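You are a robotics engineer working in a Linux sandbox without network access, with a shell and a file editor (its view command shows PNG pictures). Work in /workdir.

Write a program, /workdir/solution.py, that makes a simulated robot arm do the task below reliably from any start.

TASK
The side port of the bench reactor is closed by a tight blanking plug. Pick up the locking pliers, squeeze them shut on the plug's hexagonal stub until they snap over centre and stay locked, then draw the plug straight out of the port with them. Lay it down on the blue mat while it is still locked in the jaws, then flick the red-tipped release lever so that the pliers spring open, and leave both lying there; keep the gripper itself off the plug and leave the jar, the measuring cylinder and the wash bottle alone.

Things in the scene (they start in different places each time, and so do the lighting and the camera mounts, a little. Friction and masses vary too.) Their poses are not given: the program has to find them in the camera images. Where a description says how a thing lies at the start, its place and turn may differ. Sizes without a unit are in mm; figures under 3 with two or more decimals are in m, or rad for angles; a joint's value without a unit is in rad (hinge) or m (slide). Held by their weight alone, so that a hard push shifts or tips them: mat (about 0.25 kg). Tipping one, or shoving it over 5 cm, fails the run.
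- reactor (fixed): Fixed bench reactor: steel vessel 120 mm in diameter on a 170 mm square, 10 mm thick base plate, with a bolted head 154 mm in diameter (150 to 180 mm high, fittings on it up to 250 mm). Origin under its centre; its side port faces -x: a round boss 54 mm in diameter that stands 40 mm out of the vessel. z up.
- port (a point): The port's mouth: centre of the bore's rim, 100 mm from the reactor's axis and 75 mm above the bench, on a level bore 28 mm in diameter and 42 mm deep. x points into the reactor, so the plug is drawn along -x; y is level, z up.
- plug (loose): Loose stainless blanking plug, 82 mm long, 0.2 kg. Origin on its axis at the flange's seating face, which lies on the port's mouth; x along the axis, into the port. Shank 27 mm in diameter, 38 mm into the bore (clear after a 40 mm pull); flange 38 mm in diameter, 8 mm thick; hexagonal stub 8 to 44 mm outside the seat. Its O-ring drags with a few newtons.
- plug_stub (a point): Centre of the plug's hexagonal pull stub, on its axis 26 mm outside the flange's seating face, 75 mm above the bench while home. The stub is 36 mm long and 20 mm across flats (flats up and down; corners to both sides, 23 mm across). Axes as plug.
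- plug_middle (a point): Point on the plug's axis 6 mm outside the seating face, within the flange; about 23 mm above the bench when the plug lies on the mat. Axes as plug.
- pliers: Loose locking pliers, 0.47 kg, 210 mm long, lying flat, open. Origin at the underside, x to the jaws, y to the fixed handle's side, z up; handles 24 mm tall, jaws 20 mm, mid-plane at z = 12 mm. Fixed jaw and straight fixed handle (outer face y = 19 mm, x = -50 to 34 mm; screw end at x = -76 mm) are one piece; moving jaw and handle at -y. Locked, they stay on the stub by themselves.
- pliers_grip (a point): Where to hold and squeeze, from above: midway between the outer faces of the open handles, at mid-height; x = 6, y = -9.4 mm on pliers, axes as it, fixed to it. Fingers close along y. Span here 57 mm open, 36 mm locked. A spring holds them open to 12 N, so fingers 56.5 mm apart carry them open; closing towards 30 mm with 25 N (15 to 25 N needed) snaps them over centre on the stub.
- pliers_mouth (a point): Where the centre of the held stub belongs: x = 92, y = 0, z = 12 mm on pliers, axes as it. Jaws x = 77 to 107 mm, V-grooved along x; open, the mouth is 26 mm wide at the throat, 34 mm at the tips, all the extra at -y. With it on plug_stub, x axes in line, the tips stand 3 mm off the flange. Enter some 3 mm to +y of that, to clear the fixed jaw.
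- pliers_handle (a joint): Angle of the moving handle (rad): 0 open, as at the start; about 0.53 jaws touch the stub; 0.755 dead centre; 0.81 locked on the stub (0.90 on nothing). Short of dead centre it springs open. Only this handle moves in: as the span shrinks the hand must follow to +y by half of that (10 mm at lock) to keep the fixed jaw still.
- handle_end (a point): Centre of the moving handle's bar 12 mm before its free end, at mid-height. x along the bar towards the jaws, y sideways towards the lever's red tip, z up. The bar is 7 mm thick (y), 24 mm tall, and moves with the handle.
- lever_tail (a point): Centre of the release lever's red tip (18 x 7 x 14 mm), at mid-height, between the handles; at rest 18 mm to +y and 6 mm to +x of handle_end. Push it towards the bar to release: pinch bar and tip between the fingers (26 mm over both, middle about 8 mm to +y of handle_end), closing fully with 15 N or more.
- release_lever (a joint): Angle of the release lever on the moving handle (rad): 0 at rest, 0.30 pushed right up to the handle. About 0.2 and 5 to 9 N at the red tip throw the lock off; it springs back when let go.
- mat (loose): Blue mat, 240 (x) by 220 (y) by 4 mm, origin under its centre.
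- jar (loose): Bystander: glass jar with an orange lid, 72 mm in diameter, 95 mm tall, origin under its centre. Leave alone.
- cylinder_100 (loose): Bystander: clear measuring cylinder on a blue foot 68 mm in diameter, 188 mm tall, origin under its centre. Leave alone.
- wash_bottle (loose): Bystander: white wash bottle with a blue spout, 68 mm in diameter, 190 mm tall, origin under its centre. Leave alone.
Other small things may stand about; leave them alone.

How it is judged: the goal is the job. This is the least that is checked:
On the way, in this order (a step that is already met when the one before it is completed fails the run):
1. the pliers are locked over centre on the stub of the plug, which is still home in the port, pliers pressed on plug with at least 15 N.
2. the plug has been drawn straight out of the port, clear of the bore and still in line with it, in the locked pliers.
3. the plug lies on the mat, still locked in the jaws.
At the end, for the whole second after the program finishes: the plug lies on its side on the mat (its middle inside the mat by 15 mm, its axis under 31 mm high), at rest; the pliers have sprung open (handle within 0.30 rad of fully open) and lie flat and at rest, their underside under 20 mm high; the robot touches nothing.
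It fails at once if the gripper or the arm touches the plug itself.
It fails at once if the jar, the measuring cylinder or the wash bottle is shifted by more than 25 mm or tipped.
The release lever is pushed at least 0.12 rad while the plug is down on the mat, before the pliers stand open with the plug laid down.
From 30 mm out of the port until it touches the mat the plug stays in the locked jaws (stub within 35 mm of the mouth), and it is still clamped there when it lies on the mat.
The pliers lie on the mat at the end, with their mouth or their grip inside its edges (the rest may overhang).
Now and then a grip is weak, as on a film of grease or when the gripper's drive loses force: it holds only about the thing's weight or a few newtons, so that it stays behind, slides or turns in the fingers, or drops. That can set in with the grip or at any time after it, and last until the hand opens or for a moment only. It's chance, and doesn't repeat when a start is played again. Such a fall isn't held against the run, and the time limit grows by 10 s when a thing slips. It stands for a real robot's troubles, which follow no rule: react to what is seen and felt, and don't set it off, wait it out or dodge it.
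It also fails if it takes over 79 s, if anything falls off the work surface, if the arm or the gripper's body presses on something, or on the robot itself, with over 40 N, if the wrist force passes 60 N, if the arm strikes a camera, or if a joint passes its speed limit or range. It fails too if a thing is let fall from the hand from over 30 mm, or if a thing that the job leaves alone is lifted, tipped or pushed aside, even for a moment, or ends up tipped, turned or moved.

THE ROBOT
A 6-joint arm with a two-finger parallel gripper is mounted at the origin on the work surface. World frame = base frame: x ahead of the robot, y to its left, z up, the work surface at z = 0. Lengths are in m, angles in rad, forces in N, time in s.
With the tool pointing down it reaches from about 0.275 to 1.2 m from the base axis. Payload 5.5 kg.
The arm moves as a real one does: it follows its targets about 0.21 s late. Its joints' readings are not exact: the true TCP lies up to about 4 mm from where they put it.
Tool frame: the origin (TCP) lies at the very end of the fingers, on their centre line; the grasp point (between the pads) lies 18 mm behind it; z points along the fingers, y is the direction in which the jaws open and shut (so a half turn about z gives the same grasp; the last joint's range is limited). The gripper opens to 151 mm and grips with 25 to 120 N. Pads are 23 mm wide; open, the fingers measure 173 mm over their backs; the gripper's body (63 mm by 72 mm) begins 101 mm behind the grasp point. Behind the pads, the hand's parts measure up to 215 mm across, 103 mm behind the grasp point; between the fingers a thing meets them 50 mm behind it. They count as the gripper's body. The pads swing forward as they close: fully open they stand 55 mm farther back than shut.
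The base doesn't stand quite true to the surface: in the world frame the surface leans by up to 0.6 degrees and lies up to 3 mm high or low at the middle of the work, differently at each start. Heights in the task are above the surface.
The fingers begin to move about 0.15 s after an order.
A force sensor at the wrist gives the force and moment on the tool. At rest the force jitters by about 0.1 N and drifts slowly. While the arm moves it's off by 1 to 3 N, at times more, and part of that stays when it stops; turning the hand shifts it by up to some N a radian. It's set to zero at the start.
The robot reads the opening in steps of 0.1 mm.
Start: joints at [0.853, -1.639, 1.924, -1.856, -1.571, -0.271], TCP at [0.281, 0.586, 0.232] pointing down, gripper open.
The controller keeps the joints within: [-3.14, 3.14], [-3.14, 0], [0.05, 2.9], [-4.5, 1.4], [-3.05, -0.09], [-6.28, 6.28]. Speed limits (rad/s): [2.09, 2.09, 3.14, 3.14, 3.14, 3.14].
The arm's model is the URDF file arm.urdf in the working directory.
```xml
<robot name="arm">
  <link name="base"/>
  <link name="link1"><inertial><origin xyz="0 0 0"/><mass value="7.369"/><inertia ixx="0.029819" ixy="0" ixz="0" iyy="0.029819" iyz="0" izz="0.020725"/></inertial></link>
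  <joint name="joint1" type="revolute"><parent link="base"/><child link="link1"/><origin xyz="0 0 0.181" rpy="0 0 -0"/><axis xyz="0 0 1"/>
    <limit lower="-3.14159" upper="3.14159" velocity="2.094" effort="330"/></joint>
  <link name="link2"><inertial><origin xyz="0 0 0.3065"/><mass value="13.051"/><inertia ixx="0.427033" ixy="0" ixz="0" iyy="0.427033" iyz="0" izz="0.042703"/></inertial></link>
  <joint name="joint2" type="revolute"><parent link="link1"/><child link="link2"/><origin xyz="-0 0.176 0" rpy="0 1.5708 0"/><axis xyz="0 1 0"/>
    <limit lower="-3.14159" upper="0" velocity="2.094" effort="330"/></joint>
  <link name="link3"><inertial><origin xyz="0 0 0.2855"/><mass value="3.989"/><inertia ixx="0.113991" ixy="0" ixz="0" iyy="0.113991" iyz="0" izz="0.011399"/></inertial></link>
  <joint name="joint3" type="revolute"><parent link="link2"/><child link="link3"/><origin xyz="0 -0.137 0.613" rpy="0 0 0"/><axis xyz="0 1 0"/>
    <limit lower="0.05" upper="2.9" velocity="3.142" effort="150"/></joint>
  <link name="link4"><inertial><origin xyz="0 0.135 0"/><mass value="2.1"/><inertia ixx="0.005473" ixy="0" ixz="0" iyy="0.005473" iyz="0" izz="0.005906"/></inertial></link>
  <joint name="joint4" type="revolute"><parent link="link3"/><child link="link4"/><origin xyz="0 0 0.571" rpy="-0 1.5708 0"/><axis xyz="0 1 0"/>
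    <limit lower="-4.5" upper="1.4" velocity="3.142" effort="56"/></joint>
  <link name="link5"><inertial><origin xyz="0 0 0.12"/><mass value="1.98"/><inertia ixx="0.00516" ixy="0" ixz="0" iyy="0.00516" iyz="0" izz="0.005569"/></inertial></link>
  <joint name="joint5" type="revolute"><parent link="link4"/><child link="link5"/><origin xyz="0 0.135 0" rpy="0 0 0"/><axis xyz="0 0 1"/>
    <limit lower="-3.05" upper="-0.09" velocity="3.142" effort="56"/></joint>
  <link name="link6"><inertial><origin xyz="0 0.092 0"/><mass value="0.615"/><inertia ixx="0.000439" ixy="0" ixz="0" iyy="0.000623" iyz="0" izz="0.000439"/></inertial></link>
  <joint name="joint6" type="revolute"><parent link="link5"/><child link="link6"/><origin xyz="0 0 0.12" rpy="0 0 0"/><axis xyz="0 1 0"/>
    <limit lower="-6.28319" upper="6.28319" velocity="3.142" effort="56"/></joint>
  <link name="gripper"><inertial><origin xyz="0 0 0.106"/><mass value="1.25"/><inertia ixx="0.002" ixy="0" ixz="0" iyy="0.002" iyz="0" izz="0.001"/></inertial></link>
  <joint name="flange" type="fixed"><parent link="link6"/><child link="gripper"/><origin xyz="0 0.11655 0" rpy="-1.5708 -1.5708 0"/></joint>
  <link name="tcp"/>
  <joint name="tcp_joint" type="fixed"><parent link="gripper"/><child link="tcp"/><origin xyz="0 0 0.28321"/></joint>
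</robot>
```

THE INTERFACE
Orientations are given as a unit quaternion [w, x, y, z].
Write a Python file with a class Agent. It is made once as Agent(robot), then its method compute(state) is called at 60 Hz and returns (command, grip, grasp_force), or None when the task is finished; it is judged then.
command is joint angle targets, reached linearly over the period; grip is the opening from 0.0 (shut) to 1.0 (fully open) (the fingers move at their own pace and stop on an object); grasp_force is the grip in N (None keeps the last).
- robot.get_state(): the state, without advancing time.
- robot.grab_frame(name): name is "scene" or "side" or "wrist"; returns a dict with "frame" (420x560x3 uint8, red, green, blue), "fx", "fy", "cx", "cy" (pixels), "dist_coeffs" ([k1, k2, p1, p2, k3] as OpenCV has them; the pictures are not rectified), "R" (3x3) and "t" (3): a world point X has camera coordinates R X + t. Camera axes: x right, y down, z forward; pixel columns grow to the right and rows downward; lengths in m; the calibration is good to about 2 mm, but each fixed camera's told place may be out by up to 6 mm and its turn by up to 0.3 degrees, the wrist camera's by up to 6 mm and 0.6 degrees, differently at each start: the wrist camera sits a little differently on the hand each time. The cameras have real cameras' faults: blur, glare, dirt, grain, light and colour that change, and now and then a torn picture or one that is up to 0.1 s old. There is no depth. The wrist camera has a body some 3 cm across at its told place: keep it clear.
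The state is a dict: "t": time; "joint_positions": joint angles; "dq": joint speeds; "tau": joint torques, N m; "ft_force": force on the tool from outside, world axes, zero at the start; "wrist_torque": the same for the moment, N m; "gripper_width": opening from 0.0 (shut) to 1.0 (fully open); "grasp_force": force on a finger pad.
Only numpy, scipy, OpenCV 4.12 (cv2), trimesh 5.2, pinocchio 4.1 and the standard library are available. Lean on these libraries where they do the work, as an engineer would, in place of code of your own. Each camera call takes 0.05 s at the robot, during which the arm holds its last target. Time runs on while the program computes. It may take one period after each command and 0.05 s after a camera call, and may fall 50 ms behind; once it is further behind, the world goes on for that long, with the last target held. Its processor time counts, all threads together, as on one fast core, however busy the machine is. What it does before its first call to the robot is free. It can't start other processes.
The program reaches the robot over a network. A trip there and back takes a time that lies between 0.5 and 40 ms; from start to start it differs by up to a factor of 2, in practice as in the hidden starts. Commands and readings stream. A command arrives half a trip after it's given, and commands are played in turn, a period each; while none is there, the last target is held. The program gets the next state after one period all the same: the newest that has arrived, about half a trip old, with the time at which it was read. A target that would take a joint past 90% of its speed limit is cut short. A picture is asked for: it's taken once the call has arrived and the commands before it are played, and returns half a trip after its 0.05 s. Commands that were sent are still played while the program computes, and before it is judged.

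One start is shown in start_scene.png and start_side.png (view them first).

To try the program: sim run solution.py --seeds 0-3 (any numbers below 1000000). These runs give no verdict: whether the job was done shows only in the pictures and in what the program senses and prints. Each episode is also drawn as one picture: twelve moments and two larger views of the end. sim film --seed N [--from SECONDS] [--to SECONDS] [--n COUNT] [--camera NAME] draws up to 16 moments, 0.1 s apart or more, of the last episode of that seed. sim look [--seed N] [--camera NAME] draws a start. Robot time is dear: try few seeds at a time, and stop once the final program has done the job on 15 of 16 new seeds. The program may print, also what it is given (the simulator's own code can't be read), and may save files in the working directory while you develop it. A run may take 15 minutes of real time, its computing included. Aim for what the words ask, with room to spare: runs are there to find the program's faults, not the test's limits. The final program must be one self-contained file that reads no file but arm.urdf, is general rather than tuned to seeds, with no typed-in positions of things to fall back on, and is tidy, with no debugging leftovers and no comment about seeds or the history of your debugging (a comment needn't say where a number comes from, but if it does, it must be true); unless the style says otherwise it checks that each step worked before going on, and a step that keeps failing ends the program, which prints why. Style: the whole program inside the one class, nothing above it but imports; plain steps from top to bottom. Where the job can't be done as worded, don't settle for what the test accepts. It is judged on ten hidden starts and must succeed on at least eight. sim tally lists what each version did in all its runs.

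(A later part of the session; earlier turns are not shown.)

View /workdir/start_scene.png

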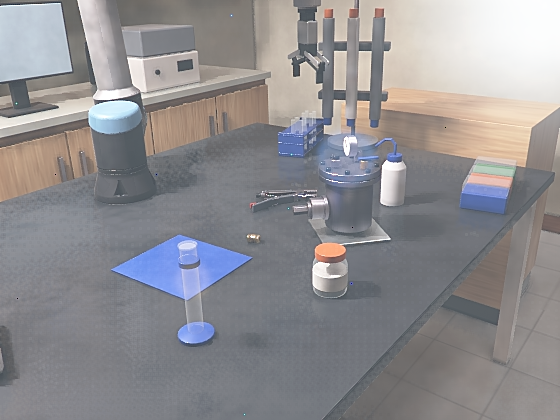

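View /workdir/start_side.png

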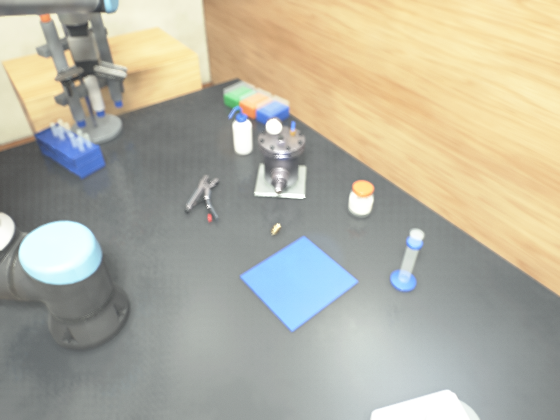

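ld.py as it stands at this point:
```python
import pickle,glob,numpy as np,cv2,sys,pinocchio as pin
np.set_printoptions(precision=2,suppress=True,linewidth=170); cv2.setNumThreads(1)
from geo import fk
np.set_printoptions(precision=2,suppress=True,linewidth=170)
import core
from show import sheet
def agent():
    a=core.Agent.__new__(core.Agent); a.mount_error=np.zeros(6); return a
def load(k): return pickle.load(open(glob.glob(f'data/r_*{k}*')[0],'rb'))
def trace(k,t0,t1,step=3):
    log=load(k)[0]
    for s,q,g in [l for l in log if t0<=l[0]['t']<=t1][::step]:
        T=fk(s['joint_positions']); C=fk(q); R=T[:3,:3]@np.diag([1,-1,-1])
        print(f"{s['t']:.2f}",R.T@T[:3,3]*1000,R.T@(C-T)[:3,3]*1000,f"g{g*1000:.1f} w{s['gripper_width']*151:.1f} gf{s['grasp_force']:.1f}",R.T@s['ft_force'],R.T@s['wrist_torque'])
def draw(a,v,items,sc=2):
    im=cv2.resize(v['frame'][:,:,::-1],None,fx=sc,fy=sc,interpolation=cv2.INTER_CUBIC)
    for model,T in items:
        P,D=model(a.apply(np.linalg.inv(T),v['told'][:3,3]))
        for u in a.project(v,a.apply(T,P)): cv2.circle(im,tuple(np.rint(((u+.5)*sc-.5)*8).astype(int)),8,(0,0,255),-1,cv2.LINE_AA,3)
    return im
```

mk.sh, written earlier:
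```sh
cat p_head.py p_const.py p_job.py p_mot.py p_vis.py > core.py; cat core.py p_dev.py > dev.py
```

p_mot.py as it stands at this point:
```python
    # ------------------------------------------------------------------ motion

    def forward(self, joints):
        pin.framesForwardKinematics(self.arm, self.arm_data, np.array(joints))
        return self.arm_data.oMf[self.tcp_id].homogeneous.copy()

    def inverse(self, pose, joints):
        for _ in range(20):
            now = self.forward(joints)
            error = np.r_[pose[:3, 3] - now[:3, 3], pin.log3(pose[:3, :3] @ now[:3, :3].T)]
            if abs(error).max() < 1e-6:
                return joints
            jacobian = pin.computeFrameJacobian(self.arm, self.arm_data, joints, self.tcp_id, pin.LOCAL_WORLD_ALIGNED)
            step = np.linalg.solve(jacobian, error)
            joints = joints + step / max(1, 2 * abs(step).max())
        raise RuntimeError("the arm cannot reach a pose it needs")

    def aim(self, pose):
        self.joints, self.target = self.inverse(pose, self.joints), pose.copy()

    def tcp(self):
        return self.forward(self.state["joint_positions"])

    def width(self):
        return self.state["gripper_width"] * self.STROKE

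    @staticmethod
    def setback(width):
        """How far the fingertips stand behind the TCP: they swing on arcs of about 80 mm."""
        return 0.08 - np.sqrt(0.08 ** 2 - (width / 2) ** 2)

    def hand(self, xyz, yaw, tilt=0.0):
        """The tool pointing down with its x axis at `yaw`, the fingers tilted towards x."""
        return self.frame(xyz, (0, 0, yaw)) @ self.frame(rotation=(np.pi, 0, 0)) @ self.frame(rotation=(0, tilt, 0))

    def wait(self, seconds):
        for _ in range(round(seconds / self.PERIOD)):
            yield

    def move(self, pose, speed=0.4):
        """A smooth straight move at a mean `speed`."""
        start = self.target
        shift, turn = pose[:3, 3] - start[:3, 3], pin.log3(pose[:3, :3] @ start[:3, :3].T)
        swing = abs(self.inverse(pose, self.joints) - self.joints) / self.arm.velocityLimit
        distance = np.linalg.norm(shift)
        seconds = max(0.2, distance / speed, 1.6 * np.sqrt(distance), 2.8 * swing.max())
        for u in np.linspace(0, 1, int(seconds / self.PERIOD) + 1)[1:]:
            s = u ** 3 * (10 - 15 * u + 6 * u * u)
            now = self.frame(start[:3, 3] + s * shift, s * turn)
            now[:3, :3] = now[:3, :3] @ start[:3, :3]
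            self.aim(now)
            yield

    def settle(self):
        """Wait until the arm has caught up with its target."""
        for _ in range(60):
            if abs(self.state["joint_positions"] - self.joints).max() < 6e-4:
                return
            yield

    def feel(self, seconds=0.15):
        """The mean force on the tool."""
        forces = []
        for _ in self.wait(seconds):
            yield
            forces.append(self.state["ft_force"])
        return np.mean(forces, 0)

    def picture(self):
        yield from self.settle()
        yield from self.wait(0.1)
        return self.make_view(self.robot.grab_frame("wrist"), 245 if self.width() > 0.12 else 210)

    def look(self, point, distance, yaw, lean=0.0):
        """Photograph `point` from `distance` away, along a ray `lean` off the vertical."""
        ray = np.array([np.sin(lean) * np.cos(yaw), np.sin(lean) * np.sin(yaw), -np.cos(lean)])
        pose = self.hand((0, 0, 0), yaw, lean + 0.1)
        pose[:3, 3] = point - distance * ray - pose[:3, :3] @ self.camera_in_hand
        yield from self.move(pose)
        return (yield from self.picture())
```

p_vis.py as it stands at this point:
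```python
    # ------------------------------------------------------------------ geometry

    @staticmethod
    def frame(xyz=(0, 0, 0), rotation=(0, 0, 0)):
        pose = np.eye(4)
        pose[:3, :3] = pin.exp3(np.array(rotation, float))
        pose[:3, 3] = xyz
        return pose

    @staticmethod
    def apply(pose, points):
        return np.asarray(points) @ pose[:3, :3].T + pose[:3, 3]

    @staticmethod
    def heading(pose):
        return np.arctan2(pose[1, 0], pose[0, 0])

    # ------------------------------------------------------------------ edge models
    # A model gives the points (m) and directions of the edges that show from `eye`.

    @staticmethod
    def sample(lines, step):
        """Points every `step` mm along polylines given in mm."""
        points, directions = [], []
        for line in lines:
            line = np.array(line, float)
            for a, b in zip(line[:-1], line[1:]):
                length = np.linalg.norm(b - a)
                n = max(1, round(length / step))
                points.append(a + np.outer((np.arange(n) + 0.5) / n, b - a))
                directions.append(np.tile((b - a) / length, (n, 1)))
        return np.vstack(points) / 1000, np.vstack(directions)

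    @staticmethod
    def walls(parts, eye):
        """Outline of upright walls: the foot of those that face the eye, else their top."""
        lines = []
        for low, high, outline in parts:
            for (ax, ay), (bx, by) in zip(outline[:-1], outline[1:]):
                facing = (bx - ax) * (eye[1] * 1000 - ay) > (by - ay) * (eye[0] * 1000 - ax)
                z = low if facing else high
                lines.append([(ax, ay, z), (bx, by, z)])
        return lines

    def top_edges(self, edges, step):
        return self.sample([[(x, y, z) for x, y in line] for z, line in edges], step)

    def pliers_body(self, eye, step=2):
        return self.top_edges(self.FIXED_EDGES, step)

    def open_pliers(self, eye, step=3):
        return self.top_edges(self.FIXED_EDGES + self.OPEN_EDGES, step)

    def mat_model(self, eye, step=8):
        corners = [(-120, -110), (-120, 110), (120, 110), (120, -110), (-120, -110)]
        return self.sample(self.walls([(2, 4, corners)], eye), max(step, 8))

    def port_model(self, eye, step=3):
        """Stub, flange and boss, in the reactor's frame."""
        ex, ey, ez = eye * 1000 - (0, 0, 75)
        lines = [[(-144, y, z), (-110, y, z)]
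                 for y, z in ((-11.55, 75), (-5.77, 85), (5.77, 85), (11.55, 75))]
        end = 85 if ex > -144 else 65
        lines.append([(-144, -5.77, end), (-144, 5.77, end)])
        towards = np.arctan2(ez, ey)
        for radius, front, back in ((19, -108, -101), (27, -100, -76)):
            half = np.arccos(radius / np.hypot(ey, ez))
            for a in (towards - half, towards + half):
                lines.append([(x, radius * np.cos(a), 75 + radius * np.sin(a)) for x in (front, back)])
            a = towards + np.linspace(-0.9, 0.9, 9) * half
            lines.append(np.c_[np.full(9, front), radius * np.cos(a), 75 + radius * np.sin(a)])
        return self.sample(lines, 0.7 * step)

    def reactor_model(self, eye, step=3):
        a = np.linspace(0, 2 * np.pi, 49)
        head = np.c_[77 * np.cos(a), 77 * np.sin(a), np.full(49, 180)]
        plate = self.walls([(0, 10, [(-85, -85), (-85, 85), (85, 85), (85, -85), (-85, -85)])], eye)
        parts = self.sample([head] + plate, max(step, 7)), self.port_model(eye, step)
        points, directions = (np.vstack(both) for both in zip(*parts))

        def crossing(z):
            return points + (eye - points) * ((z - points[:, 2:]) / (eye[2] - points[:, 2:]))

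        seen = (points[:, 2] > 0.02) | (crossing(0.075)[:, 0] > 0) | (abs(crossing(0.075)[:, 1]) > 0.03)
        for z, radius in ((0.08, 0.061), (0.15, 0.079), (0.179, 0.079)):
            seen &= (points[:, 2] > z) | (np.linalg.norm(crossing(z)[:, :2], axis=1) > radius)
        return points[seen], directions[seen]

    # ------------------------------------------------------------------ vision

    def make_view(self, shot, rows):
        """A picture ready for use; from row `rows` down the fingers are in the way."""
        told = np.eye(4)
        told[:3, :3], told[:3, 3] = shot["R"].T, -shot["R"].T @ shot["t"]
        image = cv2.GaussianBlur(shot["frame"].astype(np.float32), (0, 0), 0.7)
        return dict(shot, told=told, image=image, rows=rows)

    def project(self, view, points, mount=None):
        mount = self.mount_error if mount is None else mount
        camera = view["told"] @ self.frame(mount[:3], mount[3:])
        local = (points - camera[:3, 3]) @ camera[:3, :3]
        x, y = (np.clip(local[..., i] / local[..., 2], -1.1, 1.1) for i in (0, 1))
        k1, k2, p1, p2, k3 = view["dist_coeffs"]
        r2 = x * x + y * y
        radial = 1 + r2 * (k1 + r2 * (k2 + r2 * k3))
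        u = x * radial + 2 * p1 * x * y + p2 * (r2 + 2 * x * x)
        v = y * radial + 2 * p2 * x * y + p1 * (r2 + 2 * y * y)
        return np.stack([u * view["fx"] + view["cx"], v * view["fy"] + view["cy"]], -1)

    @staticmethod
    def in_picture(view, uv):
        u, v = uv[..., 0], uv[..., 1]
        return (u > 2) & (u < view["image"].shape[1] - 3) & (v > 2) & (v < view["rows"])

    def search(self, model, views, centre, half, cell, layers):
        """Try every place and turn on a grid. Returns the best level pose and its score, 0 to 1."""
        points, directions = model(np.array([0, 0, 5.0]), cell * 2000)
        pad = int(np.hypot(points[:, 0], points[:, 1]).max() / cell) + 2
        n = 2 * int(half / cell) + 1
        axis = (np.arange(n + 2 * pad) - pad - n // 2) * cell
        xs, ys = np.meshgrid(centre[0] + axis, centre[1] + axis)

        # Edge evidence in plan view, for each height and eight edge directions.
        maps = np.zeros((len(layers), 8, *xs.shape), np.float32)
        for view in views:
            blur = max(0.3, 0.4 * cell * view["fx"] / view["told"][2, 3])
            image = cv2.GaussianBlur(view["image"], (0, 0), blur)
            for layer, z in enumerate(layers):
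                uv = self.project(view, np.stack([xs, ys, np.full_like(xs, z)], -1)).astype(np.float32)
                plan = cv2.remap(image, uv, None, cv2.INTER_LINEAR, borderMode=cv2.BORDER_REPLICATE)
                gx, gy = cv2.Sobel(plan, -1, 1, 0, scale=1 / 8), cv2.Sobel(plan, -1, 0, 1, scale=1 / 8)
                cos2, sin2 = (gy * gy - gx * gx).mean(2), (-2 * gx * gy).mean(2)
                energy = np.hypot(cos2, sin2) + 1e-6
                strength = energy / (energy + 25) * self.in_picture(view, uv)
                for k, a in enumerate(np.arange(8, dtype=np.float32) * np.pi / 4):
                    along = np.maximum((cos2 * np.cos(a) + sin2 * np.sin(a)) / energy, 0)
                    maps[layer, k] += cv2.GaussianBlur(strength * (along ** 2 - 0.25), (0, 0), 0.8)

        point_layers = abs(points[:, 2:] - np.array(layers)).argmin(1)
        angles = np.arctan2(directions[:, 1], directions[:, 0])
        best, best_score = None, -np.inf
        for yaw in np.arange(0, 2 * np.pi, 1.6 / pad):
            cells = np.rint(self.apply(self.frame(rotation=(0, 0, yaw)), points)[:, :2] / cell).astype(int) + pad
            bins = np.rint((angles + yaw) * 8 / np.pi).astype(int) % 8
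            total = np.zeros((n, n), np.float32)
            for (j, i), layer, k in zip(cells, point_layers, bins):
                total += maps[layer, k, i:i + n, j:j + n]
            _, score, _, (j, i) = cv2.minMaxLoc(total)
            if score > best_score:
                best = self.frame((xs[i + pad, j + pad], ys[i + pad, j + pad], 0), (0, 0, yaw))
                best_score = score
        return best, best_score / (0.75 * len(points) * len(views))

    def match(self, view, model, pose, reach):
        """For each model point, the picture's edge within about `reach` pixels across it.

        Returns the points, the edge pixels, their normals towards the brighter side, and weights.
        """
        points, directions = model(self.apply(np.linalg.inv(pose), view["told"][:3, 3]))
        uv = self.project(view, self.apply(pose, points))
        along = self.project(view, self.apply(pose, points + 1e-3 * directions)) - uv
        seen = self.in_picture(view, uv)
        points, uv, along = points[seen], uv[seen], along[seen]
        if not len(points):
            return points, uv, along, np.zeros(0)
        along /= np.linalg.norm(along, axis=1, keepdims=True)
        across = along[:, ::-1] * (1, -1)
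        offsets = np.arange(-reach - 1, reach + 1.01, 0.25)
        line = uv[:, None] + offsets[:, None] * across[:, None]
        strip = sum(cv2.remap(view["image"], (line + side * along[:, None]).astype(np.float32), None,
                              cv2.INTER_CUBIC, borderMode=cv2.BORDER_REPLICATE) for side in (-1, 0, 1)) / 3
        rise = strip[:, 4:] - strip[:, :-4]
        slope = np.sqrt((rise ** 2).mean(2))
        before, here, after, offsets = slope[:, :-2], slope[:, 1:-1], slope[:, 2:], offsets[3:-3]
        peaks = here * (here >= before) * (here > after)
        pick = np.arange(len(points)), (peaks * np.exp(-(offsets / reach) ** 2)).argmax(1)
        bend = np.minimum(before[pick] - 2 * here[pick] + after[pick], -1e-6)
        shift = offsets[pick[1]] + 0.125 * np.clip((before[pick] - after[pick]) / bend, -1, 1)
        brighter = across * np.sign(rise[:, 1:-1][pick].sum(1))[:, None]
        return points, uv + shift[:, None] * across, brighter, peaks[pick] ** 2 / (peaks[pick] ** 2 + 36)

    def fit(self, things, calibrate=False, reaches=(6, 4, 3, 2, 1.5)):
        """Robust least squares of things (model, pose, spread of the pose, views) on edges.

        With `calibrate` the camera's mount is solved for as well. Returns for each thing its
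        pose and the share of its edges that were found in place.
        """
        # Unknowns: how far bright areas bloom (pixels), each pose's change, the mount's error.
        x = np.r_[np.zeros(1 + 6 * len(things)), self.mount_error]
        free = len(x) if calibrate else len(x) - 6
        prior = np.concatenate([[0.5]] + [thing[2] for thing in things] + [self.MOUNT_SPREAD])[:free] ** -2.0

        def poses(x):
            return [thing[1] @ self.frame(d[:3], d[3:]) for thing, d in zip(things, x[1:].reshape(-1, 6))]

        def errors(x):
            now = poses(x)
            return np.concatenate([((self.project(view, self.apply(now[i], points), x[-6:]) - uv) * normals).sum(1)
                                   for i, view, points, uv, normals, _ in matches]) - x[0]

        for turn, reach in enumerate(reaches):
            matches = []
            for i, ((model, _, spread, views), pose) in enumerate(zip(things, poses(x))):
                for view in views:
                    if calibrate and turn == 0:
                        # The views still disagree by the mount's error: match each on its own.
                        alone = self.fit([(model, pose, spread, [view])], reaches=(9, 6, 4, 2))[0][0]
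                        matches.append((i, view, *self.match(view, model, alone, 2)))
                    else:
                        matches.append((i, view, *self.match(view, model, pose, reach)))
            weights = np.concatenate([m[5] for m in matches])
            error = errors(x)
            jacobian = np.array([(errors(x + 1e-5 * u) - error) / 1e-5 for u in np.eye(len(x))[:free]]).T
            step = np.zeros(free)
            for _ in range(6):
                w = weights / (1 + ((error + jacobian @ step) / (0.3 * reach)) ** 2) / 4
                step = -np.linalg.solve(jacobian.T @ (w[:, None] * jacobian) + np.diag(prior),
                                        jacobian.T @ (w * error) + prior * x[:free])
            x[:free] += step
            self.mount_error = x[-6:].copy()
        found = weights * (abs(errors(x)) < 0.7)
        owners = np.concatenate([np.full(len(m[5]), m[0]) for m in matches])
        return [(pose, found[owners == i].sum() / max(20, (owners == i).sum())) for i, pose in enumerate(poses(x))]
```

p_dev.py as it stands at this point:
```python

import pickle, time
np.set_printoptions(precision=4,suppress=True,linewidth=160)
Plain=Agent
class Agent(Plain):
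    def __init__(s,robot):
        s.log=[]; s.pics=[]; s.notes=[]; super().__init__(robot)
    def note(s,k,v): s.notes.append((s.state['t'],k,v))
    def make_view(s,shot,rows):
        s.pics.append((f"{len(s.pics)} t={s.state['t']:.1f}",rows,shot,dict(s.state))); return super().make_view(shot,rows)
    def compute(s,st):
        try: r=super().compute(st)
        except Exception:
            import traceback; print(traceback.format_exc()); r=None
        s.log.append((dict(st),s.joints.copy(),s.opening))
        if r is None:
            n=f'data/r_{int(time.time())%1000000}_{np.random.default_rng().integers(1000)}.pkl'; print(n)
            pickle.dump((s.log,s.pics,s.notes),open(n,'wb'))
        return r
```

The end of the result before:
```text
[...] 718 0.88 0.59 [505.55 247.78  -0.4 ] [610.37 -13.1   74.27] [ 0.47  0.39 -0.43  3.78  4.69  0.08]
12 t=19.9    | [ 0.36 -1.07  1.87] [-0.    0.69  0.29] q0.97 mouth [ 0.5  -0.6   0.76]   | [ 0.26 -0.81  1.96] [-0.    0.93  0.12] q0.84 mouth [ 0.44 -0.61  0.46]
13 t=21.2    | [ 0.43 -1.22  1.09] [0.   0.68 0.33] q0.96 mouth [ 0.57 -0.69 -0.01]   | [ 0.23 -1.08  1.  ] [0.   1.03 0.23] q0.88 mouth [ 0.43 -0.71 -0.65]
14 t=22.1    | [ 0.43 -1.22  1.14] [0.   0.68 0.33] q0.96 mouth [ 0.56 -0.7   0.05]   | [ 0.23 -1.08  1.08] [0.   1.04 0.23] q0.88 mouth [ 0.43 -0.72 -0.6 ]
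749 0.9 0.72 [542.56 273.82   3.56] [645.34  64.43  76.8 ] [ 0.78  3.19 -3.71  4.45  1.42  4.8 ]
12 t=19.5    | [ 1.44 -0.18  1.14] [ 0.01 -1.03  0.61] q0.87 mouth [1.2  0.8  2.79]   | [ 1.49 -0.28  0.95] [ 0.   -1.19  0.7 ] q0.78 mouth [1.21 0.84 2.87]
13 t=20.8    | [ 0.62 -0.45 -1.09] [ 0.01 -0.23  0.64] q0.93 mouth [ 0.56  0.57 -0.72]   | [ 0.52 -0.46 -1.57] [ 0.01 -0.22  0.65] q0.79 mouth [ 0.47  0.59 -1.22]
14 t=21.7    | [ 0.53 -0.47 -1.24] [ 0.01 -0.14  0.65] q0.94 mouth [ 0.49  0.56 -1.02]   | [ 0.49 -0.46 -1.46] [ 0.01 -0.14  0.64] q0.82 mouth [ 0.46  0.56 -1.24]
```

```bash
cd /workdir; cat > t7.py <<'E'
from ld import *
S=dict(a=[(80,-12.9),(105,-12.9),21],b=[(80,-19.9),(105,-19.9),22],c=[(2,-2.9),(49,-9.2),21.5],d=[(1,-10.2),(32,-18.1),21.5],e=[(-46,-4.4),(-3,-4.4),21],f=[(-47,-5),(-47,-10),21],
g=[(62,-8.7),(77,-12.1),19],h=[(59,-15),(78,-21.6),19],i=[(-50,-11.3),(-98,-22.8),22],j=[(-38,-15.3),(-98,-29.5),22],k=[(-82,-2.3),(-97,-1.4),18],l=[(-82,-8.7),(-97,-7.8),18],m=[(-98,-2),(-98.3,-7),18],n=[(-80.5,-3),(-80.8,-8),18],o=[(106.3,-13.5),(106.3,-19.5),22])
L={k:np.array([[*a,z],[*b,z]],float) for k,(a,b,z) in S.items()}
runs=[]
for k in ('935','549'):
    log,pics,notes=load(k); a=agent(); N={n[1]:n[2] for n in notes}; a.mount_error=N['fine'][2]
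    V=[a.make_view(p[2],p[1]) for p in pics[-2:]]
    (Q,q),=a.fit([(a.pliers_body,N['laid'],a.LYING*[1,1,2,2,4,1],V)]); runs.append((a,Q,V))
for it in range(3):
    for k,seg in L.items():
        A=[];B=[];W=[]; d=seg[1]-seg[0]; ln=np.linalg.norm(d); d/=ln; nn=np.array([-d[1],d[0],0])
        for a,P,V in runs:
            for v in V:
                p,uv,n,w=a.match(v,lambda e:a.sample([seg],1.5),P,2)
                if not len(p): continue
                f=lambda dp:((a.project(v,a.apply(P,p+dp/1e3))-uv)*n).sum(1)
                e=f(0*nn); t=((p*1e3-seg[0])@d/ln-.5)
                A.append(np.c_[f(nn)-e,(f(nn)-e)*t]); B.append(e); W.append(w)
        A=np.vstack(A);B=np.concatenate(B);W=np.concatenate(W); x=np.zeros(2)
        for _ in range(5):
            w=W/(1+((B+A@x)/.5)**2); x=-np.linalg.solve(A.T@(w[:,None]*A)+np.diag([.1,1 if ln>20 else 1e3]),A.T@(w*B))
        seg+=np.outer([x[0]-x[1]/2,x[0]+x[1]/2],nn)
        if it==2: print(k,seg.round(1).tolist(),'q',round(np.mean(W*(abs(B+A@x)<.7)),2))
E
python3 t7.py
```

```text
a [[80.0, -12.3, 21.0], [105.0, -12.0, 21.0]] q 0.99
b [[80.0, -19.6, 22.0], [105.0, -19.5, 22.0]] q 0.98
c [[2.0, -2.8, 21.5], [49.1, -8.7, 21.5]] q 0.98
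d [[0.9, -10.5, 21.5], [32.1, -17.9, 21.5]] q 0.96
e [[-46.0, -4.6, 21.0], [-3.0, -4.5, 21.0]] q 0.99
f [[-47.4, -5.0, 21.0], [-47.4, -10.0, 21.0]] q 0.99
g [[62.0, -8.8, 19.0], [77.0, -12.2, 19.0]] q 0.99
h [[58.6, -16.2, 19.0], [77.9, -21.9, 19.0]] q 0.97
i [[-50.1, -10.9, 22.0], [-98.2, -22.1, 22.0]] q 0.94
j [[-38.0, -15.2, 22.0], [-97.8, -30.3, 22.0]] q 0.41
k [[-82.0, -2.0, 18.0], [-97.0, -1.1, 18.0]] q 0.93
l [[-82.0, -8.3, 18.0], [-97.0, -7.4, 18.0]] q 0.93
m [[-98.4, -2.0, 18.0], [-98.7, -7.0, 18.0]] q 0.92
n [[-81.5, -2.9, 18.0], [-81.8, -7.9, 18.0]] q 0.71
o [[106.4, -13.5, 22.0], [106.4, -19.5, 22.0]] q 0.98
```

```bash
cd /workdir; cat > p_const.py <<'E'
    """Draws the reactor's blanking plug with the locking pliers and leaves both on the mat.

    Things are found by fitting edge models to wrist camera pictures, which also calibrates the
    camera's mount. Every step is a generator that yields once per control period and raises
    RuntimeError when its own check fails; `job` lists the steps in order.
    """

    PERIOD = 1 / 60
    STROKE = 0.151
    TRIES = 4

    # Points in their things' own frames.
    MOUTH = np.array([0.092, 0, 0.012])
    GRIP = np.array([0.006, -0.0094, 0])
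    PLUG_MIDDLE = np.array([0.112, 0, 0.012])      # on the pliers, with the plug in the jaws
    PINCH = np.array([-0.093, -0.0158, 0])         # between the bar and the red tip, locked
    BAR_ANGLE = 0.25                               # of the moving handle's bar, locked
    STUB = np.array([-0.126, 0, 0.075])

    # Edges of the pliers seen from above, in mm: (height, polyline).
    FIXED_EDGES = [
        (22, [(-48, 18.9), (30, 18.9)]), (22, [(-48, 12.7), (30, 12.7)]), (22, [(-30, 4.1), (41, 4.1)]),
        (22, [(34, 16.8), (45, 16.8)]), (22, [(47.4, 18.4), (79.6, 23.2)]), (19, [(-61.4, 6), (-61.4, 14)]),
        (22, [(82, 19.9), (106.3, 19.9), (106.3, 12.9)]), (21, [(78, 12.9), (105, 12.9)]),
        (21.5, [(78, 6.6), (106, 6.6)]), (22, [(67.9, 10.6), (67.9, -7.7), (60, -7.7)]),
        (22, [(42.4, -7.4), (42.4, 3.6)]),
        (22.5, [(58 + 4.7 * np.cos(a), 4.7 * np.sin(a) - 0.4) for a in np.linspace(0, 2 * np.pi, 9)])]
    OPEN_EDGES = [
        (21.5, [(4.3, -22.6), (41.3, -7.8)]), (21.5, [(-1.7, -32.9), (32.2, -23.6)]),
        (19, [(50.8, -14), (70.6, -27.7)]), (19, [(60.3, -10.7), (71.2, -17.9)]),
        (22, [(73.5, -18.5), (100.6, -27.3), (98.5, -34), (73.6, -26.1)]),
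        (22, [(-31, -54.8), (-77.1, -96.2)]), (22, [(-45.3, -59.4), (-82.5, -93.3)]),
        (21, [(-42.9, -49.6), (-7.7, -30)]), (16, [(-25.7, 0.4), (-2.4, -13.1)]),
        (16, [(-38.3, 1), (-7.4, -18.7)]), (18, [(-76.4, -65.1), (-89.8, -71.1), (-87.3, -77), (-74, -71.3)])]
    LOCKED_EDGES = [
        (21.5, [(2, -3.2), (49.1, -9.1)]), (21.5, [(0.9, -10.9), (32.1, -18.3)]),
        (19, [(58.6, -16.6), (77.9, -22.3)]), (19, [(62, -9.2), (77, -12.6)]),
        (22, [(80, -12.6), (106.3, -12.6), (106.3, -19.9), (80, -19.9)]),
        (21, [(-3, -4.9), (-47.4, -4.9), (-47.4, -10.4)]), (22, [(-50.1, -11.3), (-98.2, -22.5)]),
        (18, [(-82, -2.4), (-98.4, -1.4), (-98.7, -7.7), (-82, -8.7)])]

    # How far a pose may be from its guess: x, y, z, roll, pitch, yaw.
    MOUNT_SPREAD = np.array([0.004, 0.004, 0.004, 0.006, 0.006, 0.006])
    STANDING = np.array([0.02, 0.02, 0.004, 0.005, 0.005, 0.1])
    LOOSE = np.array([0.02, 0.02, 0.015, 0.03, 0.1, 0.1])
    IN_HAND = np.array([0.005, 0.005, 0.004, 0.005, 0.03, 0.02])
    KNOWN = np.array([0.002, 0.002, 0.0003, 0.0005, 0.0005, 0.001])

    def __init__(self, robot):
        self.robot = robot
        self.arm = pin.buildModelFromUrdf("arm.urdf")
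        self.arm_data = self.arm.createData()
        self.tcp_id = self.arm.getFrameId("tcp")
        self.state = robot.get_state()
        self.joints = np.array(self.state["joint_positions"])
        self.target = self.forward(self.joints)
        self.opening, self.force = self.STROKE, 25.0

        self.camera_in_hand = None
        self.mount_error = np.zeros(6)
        self.reactor_views = []
        self.reactor = self.mat = self.pliers = self.pliers_home = None
        self.held = None        # the pliers' pose in the tool frame while the hand has them
        self.locked = False
        self.slack_periods = 0
        self.steps = self.job()

    def compute(self, state):
        self.state = state
        try:
            next(self.steps)
        except StopIteration:
            return None
        except RuntimeError as reason:
            print(f"Giving up at {state['t']:.1f} s: {reason}")
            return None
        return self.joints, self.opening / self.STROKE, self.force

E
cat > p_job.py <<'E'
    # ------------------------------------------------------------------ the job

    def job(self):
        for step in (self.survey, self.lock_on_stub, self.draw_plug, self.lay_on_mat,
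                     self.spring_open, self.check_result):
            for attempt in range(self.TRIES):
                try:
                    yield from step(attempt)
                    break
                except RuntimeError as reason:
                    print(f"{self.state['t']:.1f} s, {step.__name__}: {reason}")
            else:
                raise RuntimeError(f"{step.__name__} failed {self.TRIES} times")
        print(f"Done at {self.state['t']:.1f} s: plug on the mat, pliers open.")

    def survey(self, attempt):
        """Find reactor, mat and pliers, and calibrate the wrist camera on the reactor."""
        aims = []
        for name in ("scene", "side"):
            camera = self.make_view(self.robot.grab_frame(name), 0)["told"]
            aims.append(camera[:3, 3] - camera[:3, 2] * camera[2, 3] / camera[2, 2])
        middle = np.mean(aims, 0)       # the fixed cameras point at the middle of the work
        wrist = yield from self.picture()
        self.camera_in_hand = self.apply(np.linalg.inv(self.tcp()), wrist["told"][:3, 3])

        # Two overviews, so that glare in one does not hide a thing.
        self.mount_error, views = np.zeros(6), []
        for side in (0.15, -0.12):
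            views.append((yield from self.look(middle + (0.05 * attempt, side, 0), 0.85, 0.2 * attempt)))
        self.pliers, pliers_score = self.search(self.open_pliers, views, middle, 0.4, 0.004, [0.02])
        reactor, reactor_score = self.search(self.reactor_model, views, middle, 0.35, 0.005, [0.01, 0.08, 0.18])
        mat, mat_score = self.search(self.mat_model, views, middle, 0.55, 0.008, [0.004])
        self.note('coarse', (pliers_score, reactor_score, mat_score))
        if pliers_score < 0.25 or reactor_score < 0.15 or mat_score < 0.35:
            raise RuntimeError("pliers, reactor and mat are not all to be seen")

        # The base plate looks the same from four sides: the port tells which is the front.
        reactor = self.fit([(self.reactor_model, reactor, self.STANDING, views)])[0][0]
        sides = [reactor @ self.frame(rotation=(0, 0, k * np.pi / 2)) for k in range(4)]
        reactor = max(sides, key=lambda side: self.agreement(self.port_model, side, views))

        port, yaw = self.apply(reactor, (-0.1, 0, 0.075)), self.heading(reactor)
        for distance, turn, lean in ((0.40, -0.6, 0.35), (0.27, 0, 0), (0.40, 0.6, 0.35)):
            views.append((yield from self.look(port, distance, yaw + turn, lean)))
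        self.reactor, reactor_share = self.fit([(self.reactor_model, reactor, self.STANDING, views)], True)[0]
        self.mat, mat_share = self.fit([(self.mat_model, mat, self.STANDING, views[:2])], reaches=(9, 6, 4, 2))[0]
        self.reactor_views = views
        self.note('survey', (reactor_share, mat_share, self.mount_error * 1e3))
        if reactor_share < 0.35 or mat_share < 0.45:
            raise RuntimeError("reactor and mat do not fit the pictures")

    def lock_on_stub(self, attempt):
        if attempt:
            yield from self.put_back()
        if self.locked:
            yield from self.spring_open(0)
        yield from self.pick_up()
        yield from self.move(self.mouth_at(-0.060, 0.070), 0.16)
        yield from self.move(self.mouth_at(-0.038, 0.002), 0.12)

        # Jaws and stub in one picture: what is left of the camera's error cancels.
        view = yield from self.check_in_hand()
        self.reactor, share = self.fit([(self.port_model, self.reactor, self.KNOWN, [view])], reaches=(3, 2, 1.5))[0]
        self.note('stub', share)
        if share < 0.25:
            raise RuntimeError("the stub is not in front of the jaws")
        yield from self.move(self.mouth_at(-0.036, 0.002), 0.05)
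        rest = yield from self.feel()
        for x in np.arange(-0.036, -0.001, 0.025 * self.PERIOD):
            yield from self.advance(self.mouth_at(x, 0.002))
            if np.linalg.norm(self.state["ft_force"] - rest) > 4:
                raise RuntimeError("the jaws do not slide over the stub")
        yield from self.move(self.mouth_at(-0.001, 0), 0.01)

        # Squeeze. The jaws must bite before dead centre, or the pliers would lock on nothing.
        self.force = 40.0
        yield from self.squeeze(0.0455, rest)
        yield from self.wait(0.25)
        self.note('bite', (self.width(), self.state["grasp_force"]))
        if self.state["grasp_force"] < 8 or self.width() > 0.048:
            raise RuntimeError("the jaws do not bite on the stub")
        yield from self.squeeze(0.033, rest)
        yield from self.wait(0.25)
        self.locked = self.width() < 0.0415
        self.note('lock', (self.width(), self.state["grasp_force"], self.state["ft_force"] - rest))
        if not self.locked:
            raise RuntimeError("the pliers did not snap over centre")

    def draw_plug(self, attempt):
        if self.held is None:
            yield from self.find_pliers()
            if np.linalg.norm(self.mouth_offset(self.pliers)[1:]) > 0.02:
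                return      # they fell with the plug already out
            yield from self.grasp()
        try:
            yield from self.check_in_hand(0.012)
            if self.state["grasp_force"] < 0.6 * self.force:
                raise RuntimeError("the grip is weak")
            if np.linalg.norm(self.mouth_offset(self.tcp() @ self.held)[1:]) > 0.02:
                raise RuntimeError("the pliers are not on the stub")
            yield from self.pull()
        except RuntimeError:
            yield from self.let_go()    # locked, they stay on the stub by themselves
            raise

    def lay_on_mat(self, attempt):
        if self.held is None:
            yield from self.pick_up()
        view = yield from self.picture()
        self.refit_in_hand(view)

        # Along the mat's nearest diagonal there is room for the whole length.
        diagonals = self.heading(self.mat) + np.arctan2(110, 120) * np.array([[1], [-1]]) + np.pi * np.arange(-2, 3)
        yaw = min(diagonals.ravel(), key=lambda a: abs(a - self.heading(self.target)))
        middle = self.apply(self.frame(self.mat[:3, 3], (0, 0, yaw)), (0.06, 0, 0.023))
        goal = self.hand((0, 0, 0), yaw)
        goal[:2, 3] = (middle - self.apply(goal @ self.held, self.PLUG_MIDDLE))[:2]
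        goal[2, 3] = self.target[2, 3]
        yield from self.move(goal, 0.18)
        yield from self.set_down(self.mat[2, 3] + 0.004)

        yield from self.find_pliers(close_by=True)
        if not self.locked or not self.on_mat(self.apply(self.pliers, self.PLUG_MIDDLE), 0.045):
            raise RuntimeError("the plug does not lie well inside the mat, locked in the jaws")

    def spring_open(self, attempt):
        """Pinch the red tip against the handle's bar, keeping the bar where it is."""
        def pinch_pose(width, height=0.0):
            spot = self.pliers @ self.frame(self.PINCH, (0, 0, self.BAR_ANGLE))
            xyz = self.apply(spot, (0, min(0, width - 0.028) / 2, 0))
            return self.hand(xyz + (0, 0, height + 0.005 - self.setback(0.02)), self.heading(spot))

        self.opening, self.force = 0.040, 25.0
        yield from self.move(pinch_pose(0.040, 0.045))
        yield from self.reach_down(pinch_pose(0.040))
        for width in np.r_[np.linspace(0.040, 0.028, 10), np.linspace(0.028, 0.008, 40)]:
            self.opening = width
            yield from self.advance(pinch_pose(max(width, 0.016)))
        yield from self.wait(0.3)
        self.note('pinch', (self.width(), self.state["grasp_force"], self.state["ft_force"]))
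        yield from self.let_go()
        yield from self.find_pliers(close_by=True)
        if self.locked:
            raise RuntimeError("the pliers did not spring open")

    def check_result(self, attempt):
        for _ in range(4):
            yield from self.picture()
            yield from self.wait(0.4)

    # ------------------------------------------------------------------ handling the pliers

    def find_pliers(self, close_by=False):
        """Locate the pliers near their last known pose and tell whether they are locked."""
        self.opening = self.STROKE
        guess, views = self.pliers, []
        if not close_by:
            yaw = self.heading(guess)
            turn = np.clip(self.heading(self.target) - yaw, -0.5, 0.5)
            views.append((yield from self.look(self.apply(guess, (0.01, 0, 0.012)), 0.54, yaw + turn, 0.3)))
            guess = self.recognise(guess, views[0])
        above = self.apply(guess, self.GRIP) + (0, 0, 0.17)
        yield from self.move(self.hand(above, self.heading(guess)))
        views.append((yield from self.picture()))
        guess = self.recognise(guess, views[-1])
        things = [(self.pliers_model(), guess, self.LOOSE, views),
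                  (self.reactor_model, self.reactor, self.STANDING, self.reactor_views)]
        if self.pliers_home is None:
            (self.pliers, share), (self.reactor, _) = self.fit(things, True)
        else:
            self.pliers, share = self.fit(things[:1])[0]
        self.note('found', (self.locked, share, self.pliers[:3, 3] * 1e3, self.pliers[2, :2], self.heading(self.pliers)))
        if share < 0.5:
            raise RuntimeError("the pliers do not fit the pictures")
        if self.pliers_home is None:
            self.pliers_home = self.pliers

    def recognise(self, guess, view):
        """The best fitting pose near `guess`, open or locked; sets `locked` to suit."""
        fits = []
        for locked, model in ((False, self.open_pliers), (True, self.locked_pliers)):
            fits.append((locked, *self.fit([(model, guess, self.LOOSE, [view])])[0]))
        if max(fit[2] for fit in fits) < 0.8:
            for locked, model in ((False, self.open_pliers), (True, self.locked_pliers)):
                start = self.search(model, [view], guess[:2, 3], 0.15, 0.003, [0.026])[0]
                fits.append((locked, *self.fit([(model, start, self.LOOSE, [view])])[0]))
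        self.note('rec', [(f[0], round(f[2], 2)) for f in fits])
        self.locked, pose, share = max(fits, key=lambda fit: fit[2])
        if share < 0.45:
            raise RuntimeError("the pliers are not to be seen")
        return pose

    def grasp(self):
        """Take the pliers by the handles: firmly if locked, else just enough to carry them open."""
        def grasp_pose(width, height=0.0):
            centre = (self.GRIP[0], 0 if self.locked else self.GRIP[1], 0.0035 - self.setback(width) + height)
            return self.pliers @ self.frame(centre, (np.pi, 0, 0))

        span = 0.042 if self.locked else 0.0605
        self.opening, self.force = span + 0.014, 40.0 if self.locked else 25.0
        yield from self.move(grasp_pose(span, 0.04))
        view = yield from self.picture()
        self.pliers = self.fit([(self.pliers_model(), self.pliers, 2 * self.KNOWN, [view])], reaches=(3, 2, 1.5))[0][0]
        yield from self.reach_down(grasp_pose(span))
        for width in np.r_[np.linspace(self.opening, span, 15), np.arange(span, span - 0.006, -0.004 * self.PERIOD)]:
            self.opening = width
            yield from self.advance(grasp_pose(min(width, span)))
            if self.state["grasp_force"] > 5 and self.width() < span:
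                break
        if self.locked:
            self.opening = 0.033
        yield from self.wait(0.3)
        self.note('grasp', (self.width(), self.state["grasp_force"], self.state["ft_force"]))
        if self.state["grasp_force"] < 3:
            yield from self.let_go()
            raise RuntimeError("the fingers did not get hold of the handles")
        self.held, self.slack_periods = np.linalg.inv(self.tcp()) @ self.pliers, 0

    def pick_up(self):
        """Find the pliers, take them and bring them level to the stub's height, clear of the port."""
        yield from self.find_pliers()
        yield from self.grasp()
        x, y, z = self.mouth_offset(self.pliers)
        if x > -0.06 and abs(y) < 0.09:
            back = self.reactor[:3, :3] @ (-0.06 - x, 0, 0)
            up = np.array([0, 0, 0.012 if z < -0.03 else 0])
            yield from self.move(self.frame(up) @ self.target, 0.05)
            yield from self.move(self.frame(back) @ self.target, 0.06)
        grip = self.target[:3, 3]
        yield from self.move(self.hand((grip[0], grip[1], self.mouth_at(0, 0)[2, 3]), self.heading(self.target)), 0.09)
        if not self.locked:
            yield from self.check_in_hand()

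    def refit_in_hand(self, view):
        """Update `held` from a picture. Returns how far the jaws or the handles have shifted."""
        model = self.locked_pliers if self.locked else self.pliers_body
        before = self.tcp() @ self.held
        pose, share = self.fit([(model, before, self.IN_HAND, [view])])[0]
        if share < 0.6:
            starts = [before @ self.frame((x, 0, 0), (0, pitch, 0))
                      for x in (-0.01, 0, 0.01) for pitch in (-0.15, 0, 0.15, 0.3)]
            pose, share = max([(pose, share)] + [self.fit([(model, start, self.LOOSE, [view])])[0] for start in starts],
                              key=lambda fit: fit[1])
        ends = np.array([self.MOUTH, self.GRIP])
        self.note('inhand', (share, (self.apply(np.linalg.inv(before) @ pose, ends) - ends).ravel() * 1e3))
        if share < 0.4:
            return np.inf
        self.held = np.linalg.inv(self.tcp()) @ pose
        return np.linalg.norm(self.apply(pose, ends) - self.apply(before, ends), axis=1).max()

    def check_in_hand(self, allowed=0.005):
        view = yield from self.picture()
        if self.refit_in_hand(view) > allowed:
            raise RuntimeError("the pliers have shifted in the fingers")
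        return view

    def mouth_at(self, x, y):
        """The tool pose that puts the held pliers in line with the stub, their mouth (x, y) off it."""
        return self.reactor @ self.frame(self.STUB + (x, y, 0) - self.MOUTH) @ np.linalg.inv(self.held)

    def mouth_offset(self, pliers):
        """The pliers' mouth from the stub's home, in the reactor's axes."""
        return self.apply(np.linalg.inv(self.reactor) @ pliers, self.MOUTH) - self.STUB

    def give_way(self, rest):
        """This period's small step across the port's axis, away from the force that is felt."""
        force = self.reactor[:3, :3].T @ (self.state["ft_force"] - rest) * (0, 1, 1)
        speed = np.clip(1.2e-4 * (force - np.clip(force, -1, 1)), -0.003, 0.003)
        return self.reactor[:3, :3] @ speed * self.PERIOD

    def squeeze(self, width, rest):
        """Bring the fingers to `width`, moving the hand so that the fixed jaw stays still."""
        def followed(opening):
            return max(opening, self.width() - 0.005, 0.037)

        last = followed(self.opening)
        for opening in np.linspace(self.opening, width, int(abs(self.opening - width) / 0.016 / self.PERIOD) + 2):
            self.opening, now = opening, followed(opening)
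            shift = np.array([0, 0.45 * (now - last), self.setback(now) - self.setback(last)])
            self.held, last = self.frame(-shift) @ self.held, now
            self.aim(self.frame(self.give_way(rest)) @ self.target @ self.frame(shift))
            yield

    def pull(self):
        """Draw along the port's axis until the plug is well clear."""
        rest, width = np.array([0, 0, -6.0]), self.width()      # pliers and plug weigh about 6 N
        while (drawn := -self.mouth_offset(self.target @ self.held)[0]) < 0.062:
            speed = 0.025 if drawn < 0.042 else 0.05
            step = self.give_way(rest) - self.reactor[:3, 0] * speed * self.PERIOD
            yield from self.advance(self.frame(step) @ self.target)
            if np.linalg.norm(self.state["ft_force"]) > 40:
                self.aim(self.tcp())
                raise RuntimeError("the plug is stuck")
            if abs(self.width() - width) > 0.0012:
                # The fingers are sliding. Let go only while the bore still carries the plug.
                self.refit_in_hand((yield from self.picture()))
                if self.mouth_offset(self.tcp() @ self.held)[0] > -0.02:
                    raise RuntimeError("the fingers slide along the handles")
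                width = self.width()

    def put_back(self):
        """Return pliers that are still in the hand to where they lay, to start afresh."""
        if self.held is None:
            yield from self.let_go()
            return
        if not self.locked and self.opening < 0.055:
            yield from self.squeeze(0.058, self.state["ft_force"])
            yield from self.wait(0.3)
        x, y, _ = self.mouth_offset(self.target @ self.held)
        if abs(y) < 0.06:
            yield from self.move(self.frame(self.reactor[:3, :3] @ (min(0, -0.045 - x), 0, 0)) @ self.target, 0.05)
            yield from self.move(self.frame(self.reactor[:3, :3] @ (-0.015, 0.07, 0)) @ self.target, 0.14)
        grip = self.apply(self.pliers_home, self.GRIP)
        yield from self.move(self.hand((grip[0], grip[1], self.target[2, 3]), self.heading(self.pliers_home)), 0.18)
        yield from self.set_down(grip[2])

    def set_down(self, surface):
        """Lower the pliers until the surface carries them, then let go."""
        yield from self.settle()
        rest = yield from self.feel(0.1)
        corners = [(-0.09, 0, 0), (0.112, 0, -0.007 if self.locked else 0), (0.156, 0, -0.002 if self.locked else 0.02)]
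        while (push := self.state["ft_force"][2] - rest[2]) < 9:
            if self.target[2, 3] + self.setback(self.width()) < surface - 0.002:
                break
            gap = self.apply(self.target @ self.held, corners)[:, 2].min() - surface
            speed = np.clip(5 * (gap - 0.006), 0.008, 0.07) if push < 3 else 0.005
            yield from self.advance(self.frame((0, 0, -speed * self.PERIOD)) @ self.target)
        self.note('down', (push, self.apply(self.tcp() @ self.held, corners)[:, 2] * 1e3 - surface * 1e3))
        self.aim(self.tcp())
        yield from self.let_go()

    def let_go(self):
        if self.held is not None:
            self.pliers, self.held = self.tcp() @ self.held, None
        for opening in np.linspace(self.width(), min(self.width() + 0.022, self.STROKE), 18):
            self.opening = opening
            yield
        yield from self.wait(0.2)
        yield from self.move(self.target @ self.frame((0, 0, -0.05)), 0.12)

    def reach_down(self, pose):
        """Lower the open fingers round a thing; back off if they land on something."""
        start = self.target
        rest = yield from self.feel(0.05)
        for _ in self.move(pose, 0.05):
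            yield
            if self.state["ft_force"][2] - rest[2] > 8:
                self.aim(self.tcp())
                yield from self.move(start, 0.1)
                raise RuntimeError("the fingers landed on something")
        yield from self.wait(0.25)

    def on_mat(self, point, margin):
        x, y, z = self.apply(np.linalg.inv(self.mat), point)
        return abs(x) < 0.12 - margin and abs(y) < 0.11 - margin and z < 0.04

E
python3 - <<'E'
m=open('p_mot.py').read()
m=m.replace('''            self.aim(now)
            yield

''','''            yield from self.advance(now)

''')
m=m.replace('''    def move(self, pose''','''    def advance(self, pose):
        """One period of motion, watching that held pliers are still between the fingers."""
        self.aim(pose)
        yield
        if self.held is not None:
            self.slack_periods = self.slack_periods + 1 if self.state["grasp_force"] < 0.5 else 0
            if self.slack_periods > 6:
                self.pliers, self.held = self.tcp() @ self.held, None
                raise RuntimeError("the pliers have slipped out of the fingers")

    def move(self, pose''')
m=m.replace("< 6e-4:","< 1e-3:").replace("for _ in range(60):\n            if abs(self.state","for _ in range(40):\n            if abs(self.state")
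open('p_mot.py','w').write(m)
v=open('p_vis.py').read()
v=v.replace('''    def mat_model''','''    def locked_pliers(self, eye, step=3):
        return self.top_edges(self.FIXED_EDGES + self.LOCKED_EDGES, step)

    def pliers_model(self):
        return self.locked_pliers if self.locked else self.open_pliers

    def mat_model''',1)
v=v.replace('''    def fit(self, things''','''    def agreement(self, model, pose, views):
        return self.fit([(model, pose, self.KNOWN, views)], reaches=(2, 1.5))[0][1]

    def fit(self, things''')
v=v.replace('''        for turn, reach in enumerate(reaches):''','''        for turn, reach in enumerate((12, 3, 2, 1.5) if calibrate else reaches):''')
open('p_vis.py','w').write(v)
d=open('p_dev.py').read()
d=d.replace("s.notes.append((s.state['t'],k,v))","s.notes.append((s.state['t'],k,v,dict(P=s.pliers,R=s.reactor,M=s.mat,E=s.mount_error,H=s.held))); print(f\"  [{s.state['t']:.1f}] {k}\",*[np.round(x,4) if not isinstance(x,(tuple,list)) else (x[0],float(x[1])) for x in (v if isinstance(v,(tuple,list)) else [v])])").replace("precision=4","precision=3")
open('p_dev.py','w').write(d)
E
sh mk.sh; sim run dev.py --seeds 5-6
```

```text
seed 5: ran (13.91 s, 0.72 s of it while the program computed)
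  peaks (forces smoothed over 0.04 s; joint_speed as a share of its limit): {'wrist_N': 3.85, 'joint_speed': 0.63}
  printed:
      [3.7] coarse 0.5737 0.3147 0.5957
      [8.9] survey 0.6854 0.922 [-0.974  5.221 -2.121  1.726  0.985 -4.349]
      [10.5] rec (False, 0.94) (True, 0.38)
      [12.3] rec (False, 0.89) (True, 0.65)
    Traceback (most recent call last):
      File "/workdir/dev.py", line 774, in compute
        try: r=super().compute(st)
               ~~~~~~~~~~~~~~~^^^^
      File "/workdir/dev.py", line 77, in compute
        next(self.steps)
        ~~~~^^^^^^^^^^^^
      File "/workdir/dev.py", line 92, in job
        yield from step(attempt)
      File "/workdir/dev.py", line 141, in lock_on_stub
        yield from self.pick_up()
      File "/workdir/dev.py", line 305, in pick_up
        yield from self.find_pliers()
      File "/workdir/dev.py", line 256, in find_pliers
        self.note('found', (self.locked, share, self.pliers[:3, 3] * 1e3, self.pliers[2, :2], self.heading(self.pliers)))
        ~~~~~~~~~^^^^^^^^^^^^^^^^^^^^^^^^^^^^^^^^^^^^^^^^^^^^^^^^^^^^^^^^^^^^^^^^^^^^^^^^^^^^^^^^^^^^^^^^^^^^^^^^^^^^^^^^
      File "/workdir/dev.py", line 770, in note
        def note(s,k,v): s.notes.append((s.state['t'],k,v,dict(P=s.pliers,R=s.reactor,M=s.mat,E=s.mount_error,H=s.held))); print(f"  [{s.state['t']:.1f}] {k}",*[np.round(x,4) if not isinstance(x,(tuple,list)) else (x[0],float(x[1])) for x in (v if isinstance(v,(tuple,list)) else [v])])
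                                                                                                                                                                 ~~~~~~~~^^^^^
    numpy._core._exceptions._UFuncOutputCastingError: Cannot cast ufunc 'multiply' output from dtype('float64') to dtype('bool') with casting rule 'same_kind'
    
    data/r_215586_989.pkl
seed 6: ran (13.64 s, 0.65 s of it while the program computed)
  peaks (forces smoothed over 0.04 s; joint_speed as a share of its limit): {'wrist_N': 3.78, 'joint_speed': 0.61}
  printed:
      [3.8] coarse 0.5433 0.3599 0.6593
      [8.9] survey 0.7212 0.9511 [-1.193  0.019  2.663  5.458  2.963  2.049]
      [10.4] rec (False, 0.9) (True, 0.61)
      [12.1] rec (False, 0.88) (True, 0.64)
    Traceback (most recent call last):
      File "/workdir/dev.py", line 774, in compute
        try: r=super().compute(st)
               ~~~~~~~~~~~~~~~^^^^
      File "/workdir/dev.py", line 77, in compute
        next(self.steps)
        ~~~~^^^^^^^^^^^^
      File "/workdir/dev.py", line 92, in job
        yield from step(attempt)
      File "/workdir/dev.py", line 141, in lock_on_stub
        yield from self.pick_up()
      File "/workdir/dev.py", line 305, in pick_up
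        yield from self.find_pliers()
      File "/workdir/dev.py", line 256, in find_pliers
        self.note('found', (self.locked, share, self.pliers[:3, 3] * 1e3, self.pliers[2, :2], self.heading(self.pliers)))
        ~~~~~~~~~^^^^^^^^^^^^^^^^^^^^^^^^^^^^^^^^^^^^^^^^^^^^^^^^^^^^^^^^^^^^^^^^^^^^^^^^^^^^^^^^^^^^^^^^^^^^^^^^^^^^^^^^
      File "/workdir/dev.py", line 770, in note
        def note(s,k,v): s.notes.append((s.state['t'],k,v,dict(P=s.pliers,R=s.reactor,M=s.mat,E=s.mount_error,H=s.held))); print(f"  [{s.state['t']:.1f}] {k}",*[np.round(x,4) if not isinstance(x,(tuple,list)) else (x[0],float(x[1])) for x in (v if isinstance(v,(tuple,list)) else [v])])
                                                                                                                                                                 ~~~~~~~~^^^^^
    numpy._core._exceptions._UFuncOutputCastingError: Cannot cast ufunc 'multiply' output from dtype('float64') to dtype('bool') with casting rule 'same_kind'
    
    data/r_215586_400.pkl
seed 5 drawn, picture: /workdir/pics/film_11_5.png
seed 6 drawn, picture: /workdir/pics/film_11_6.png
2 run
```

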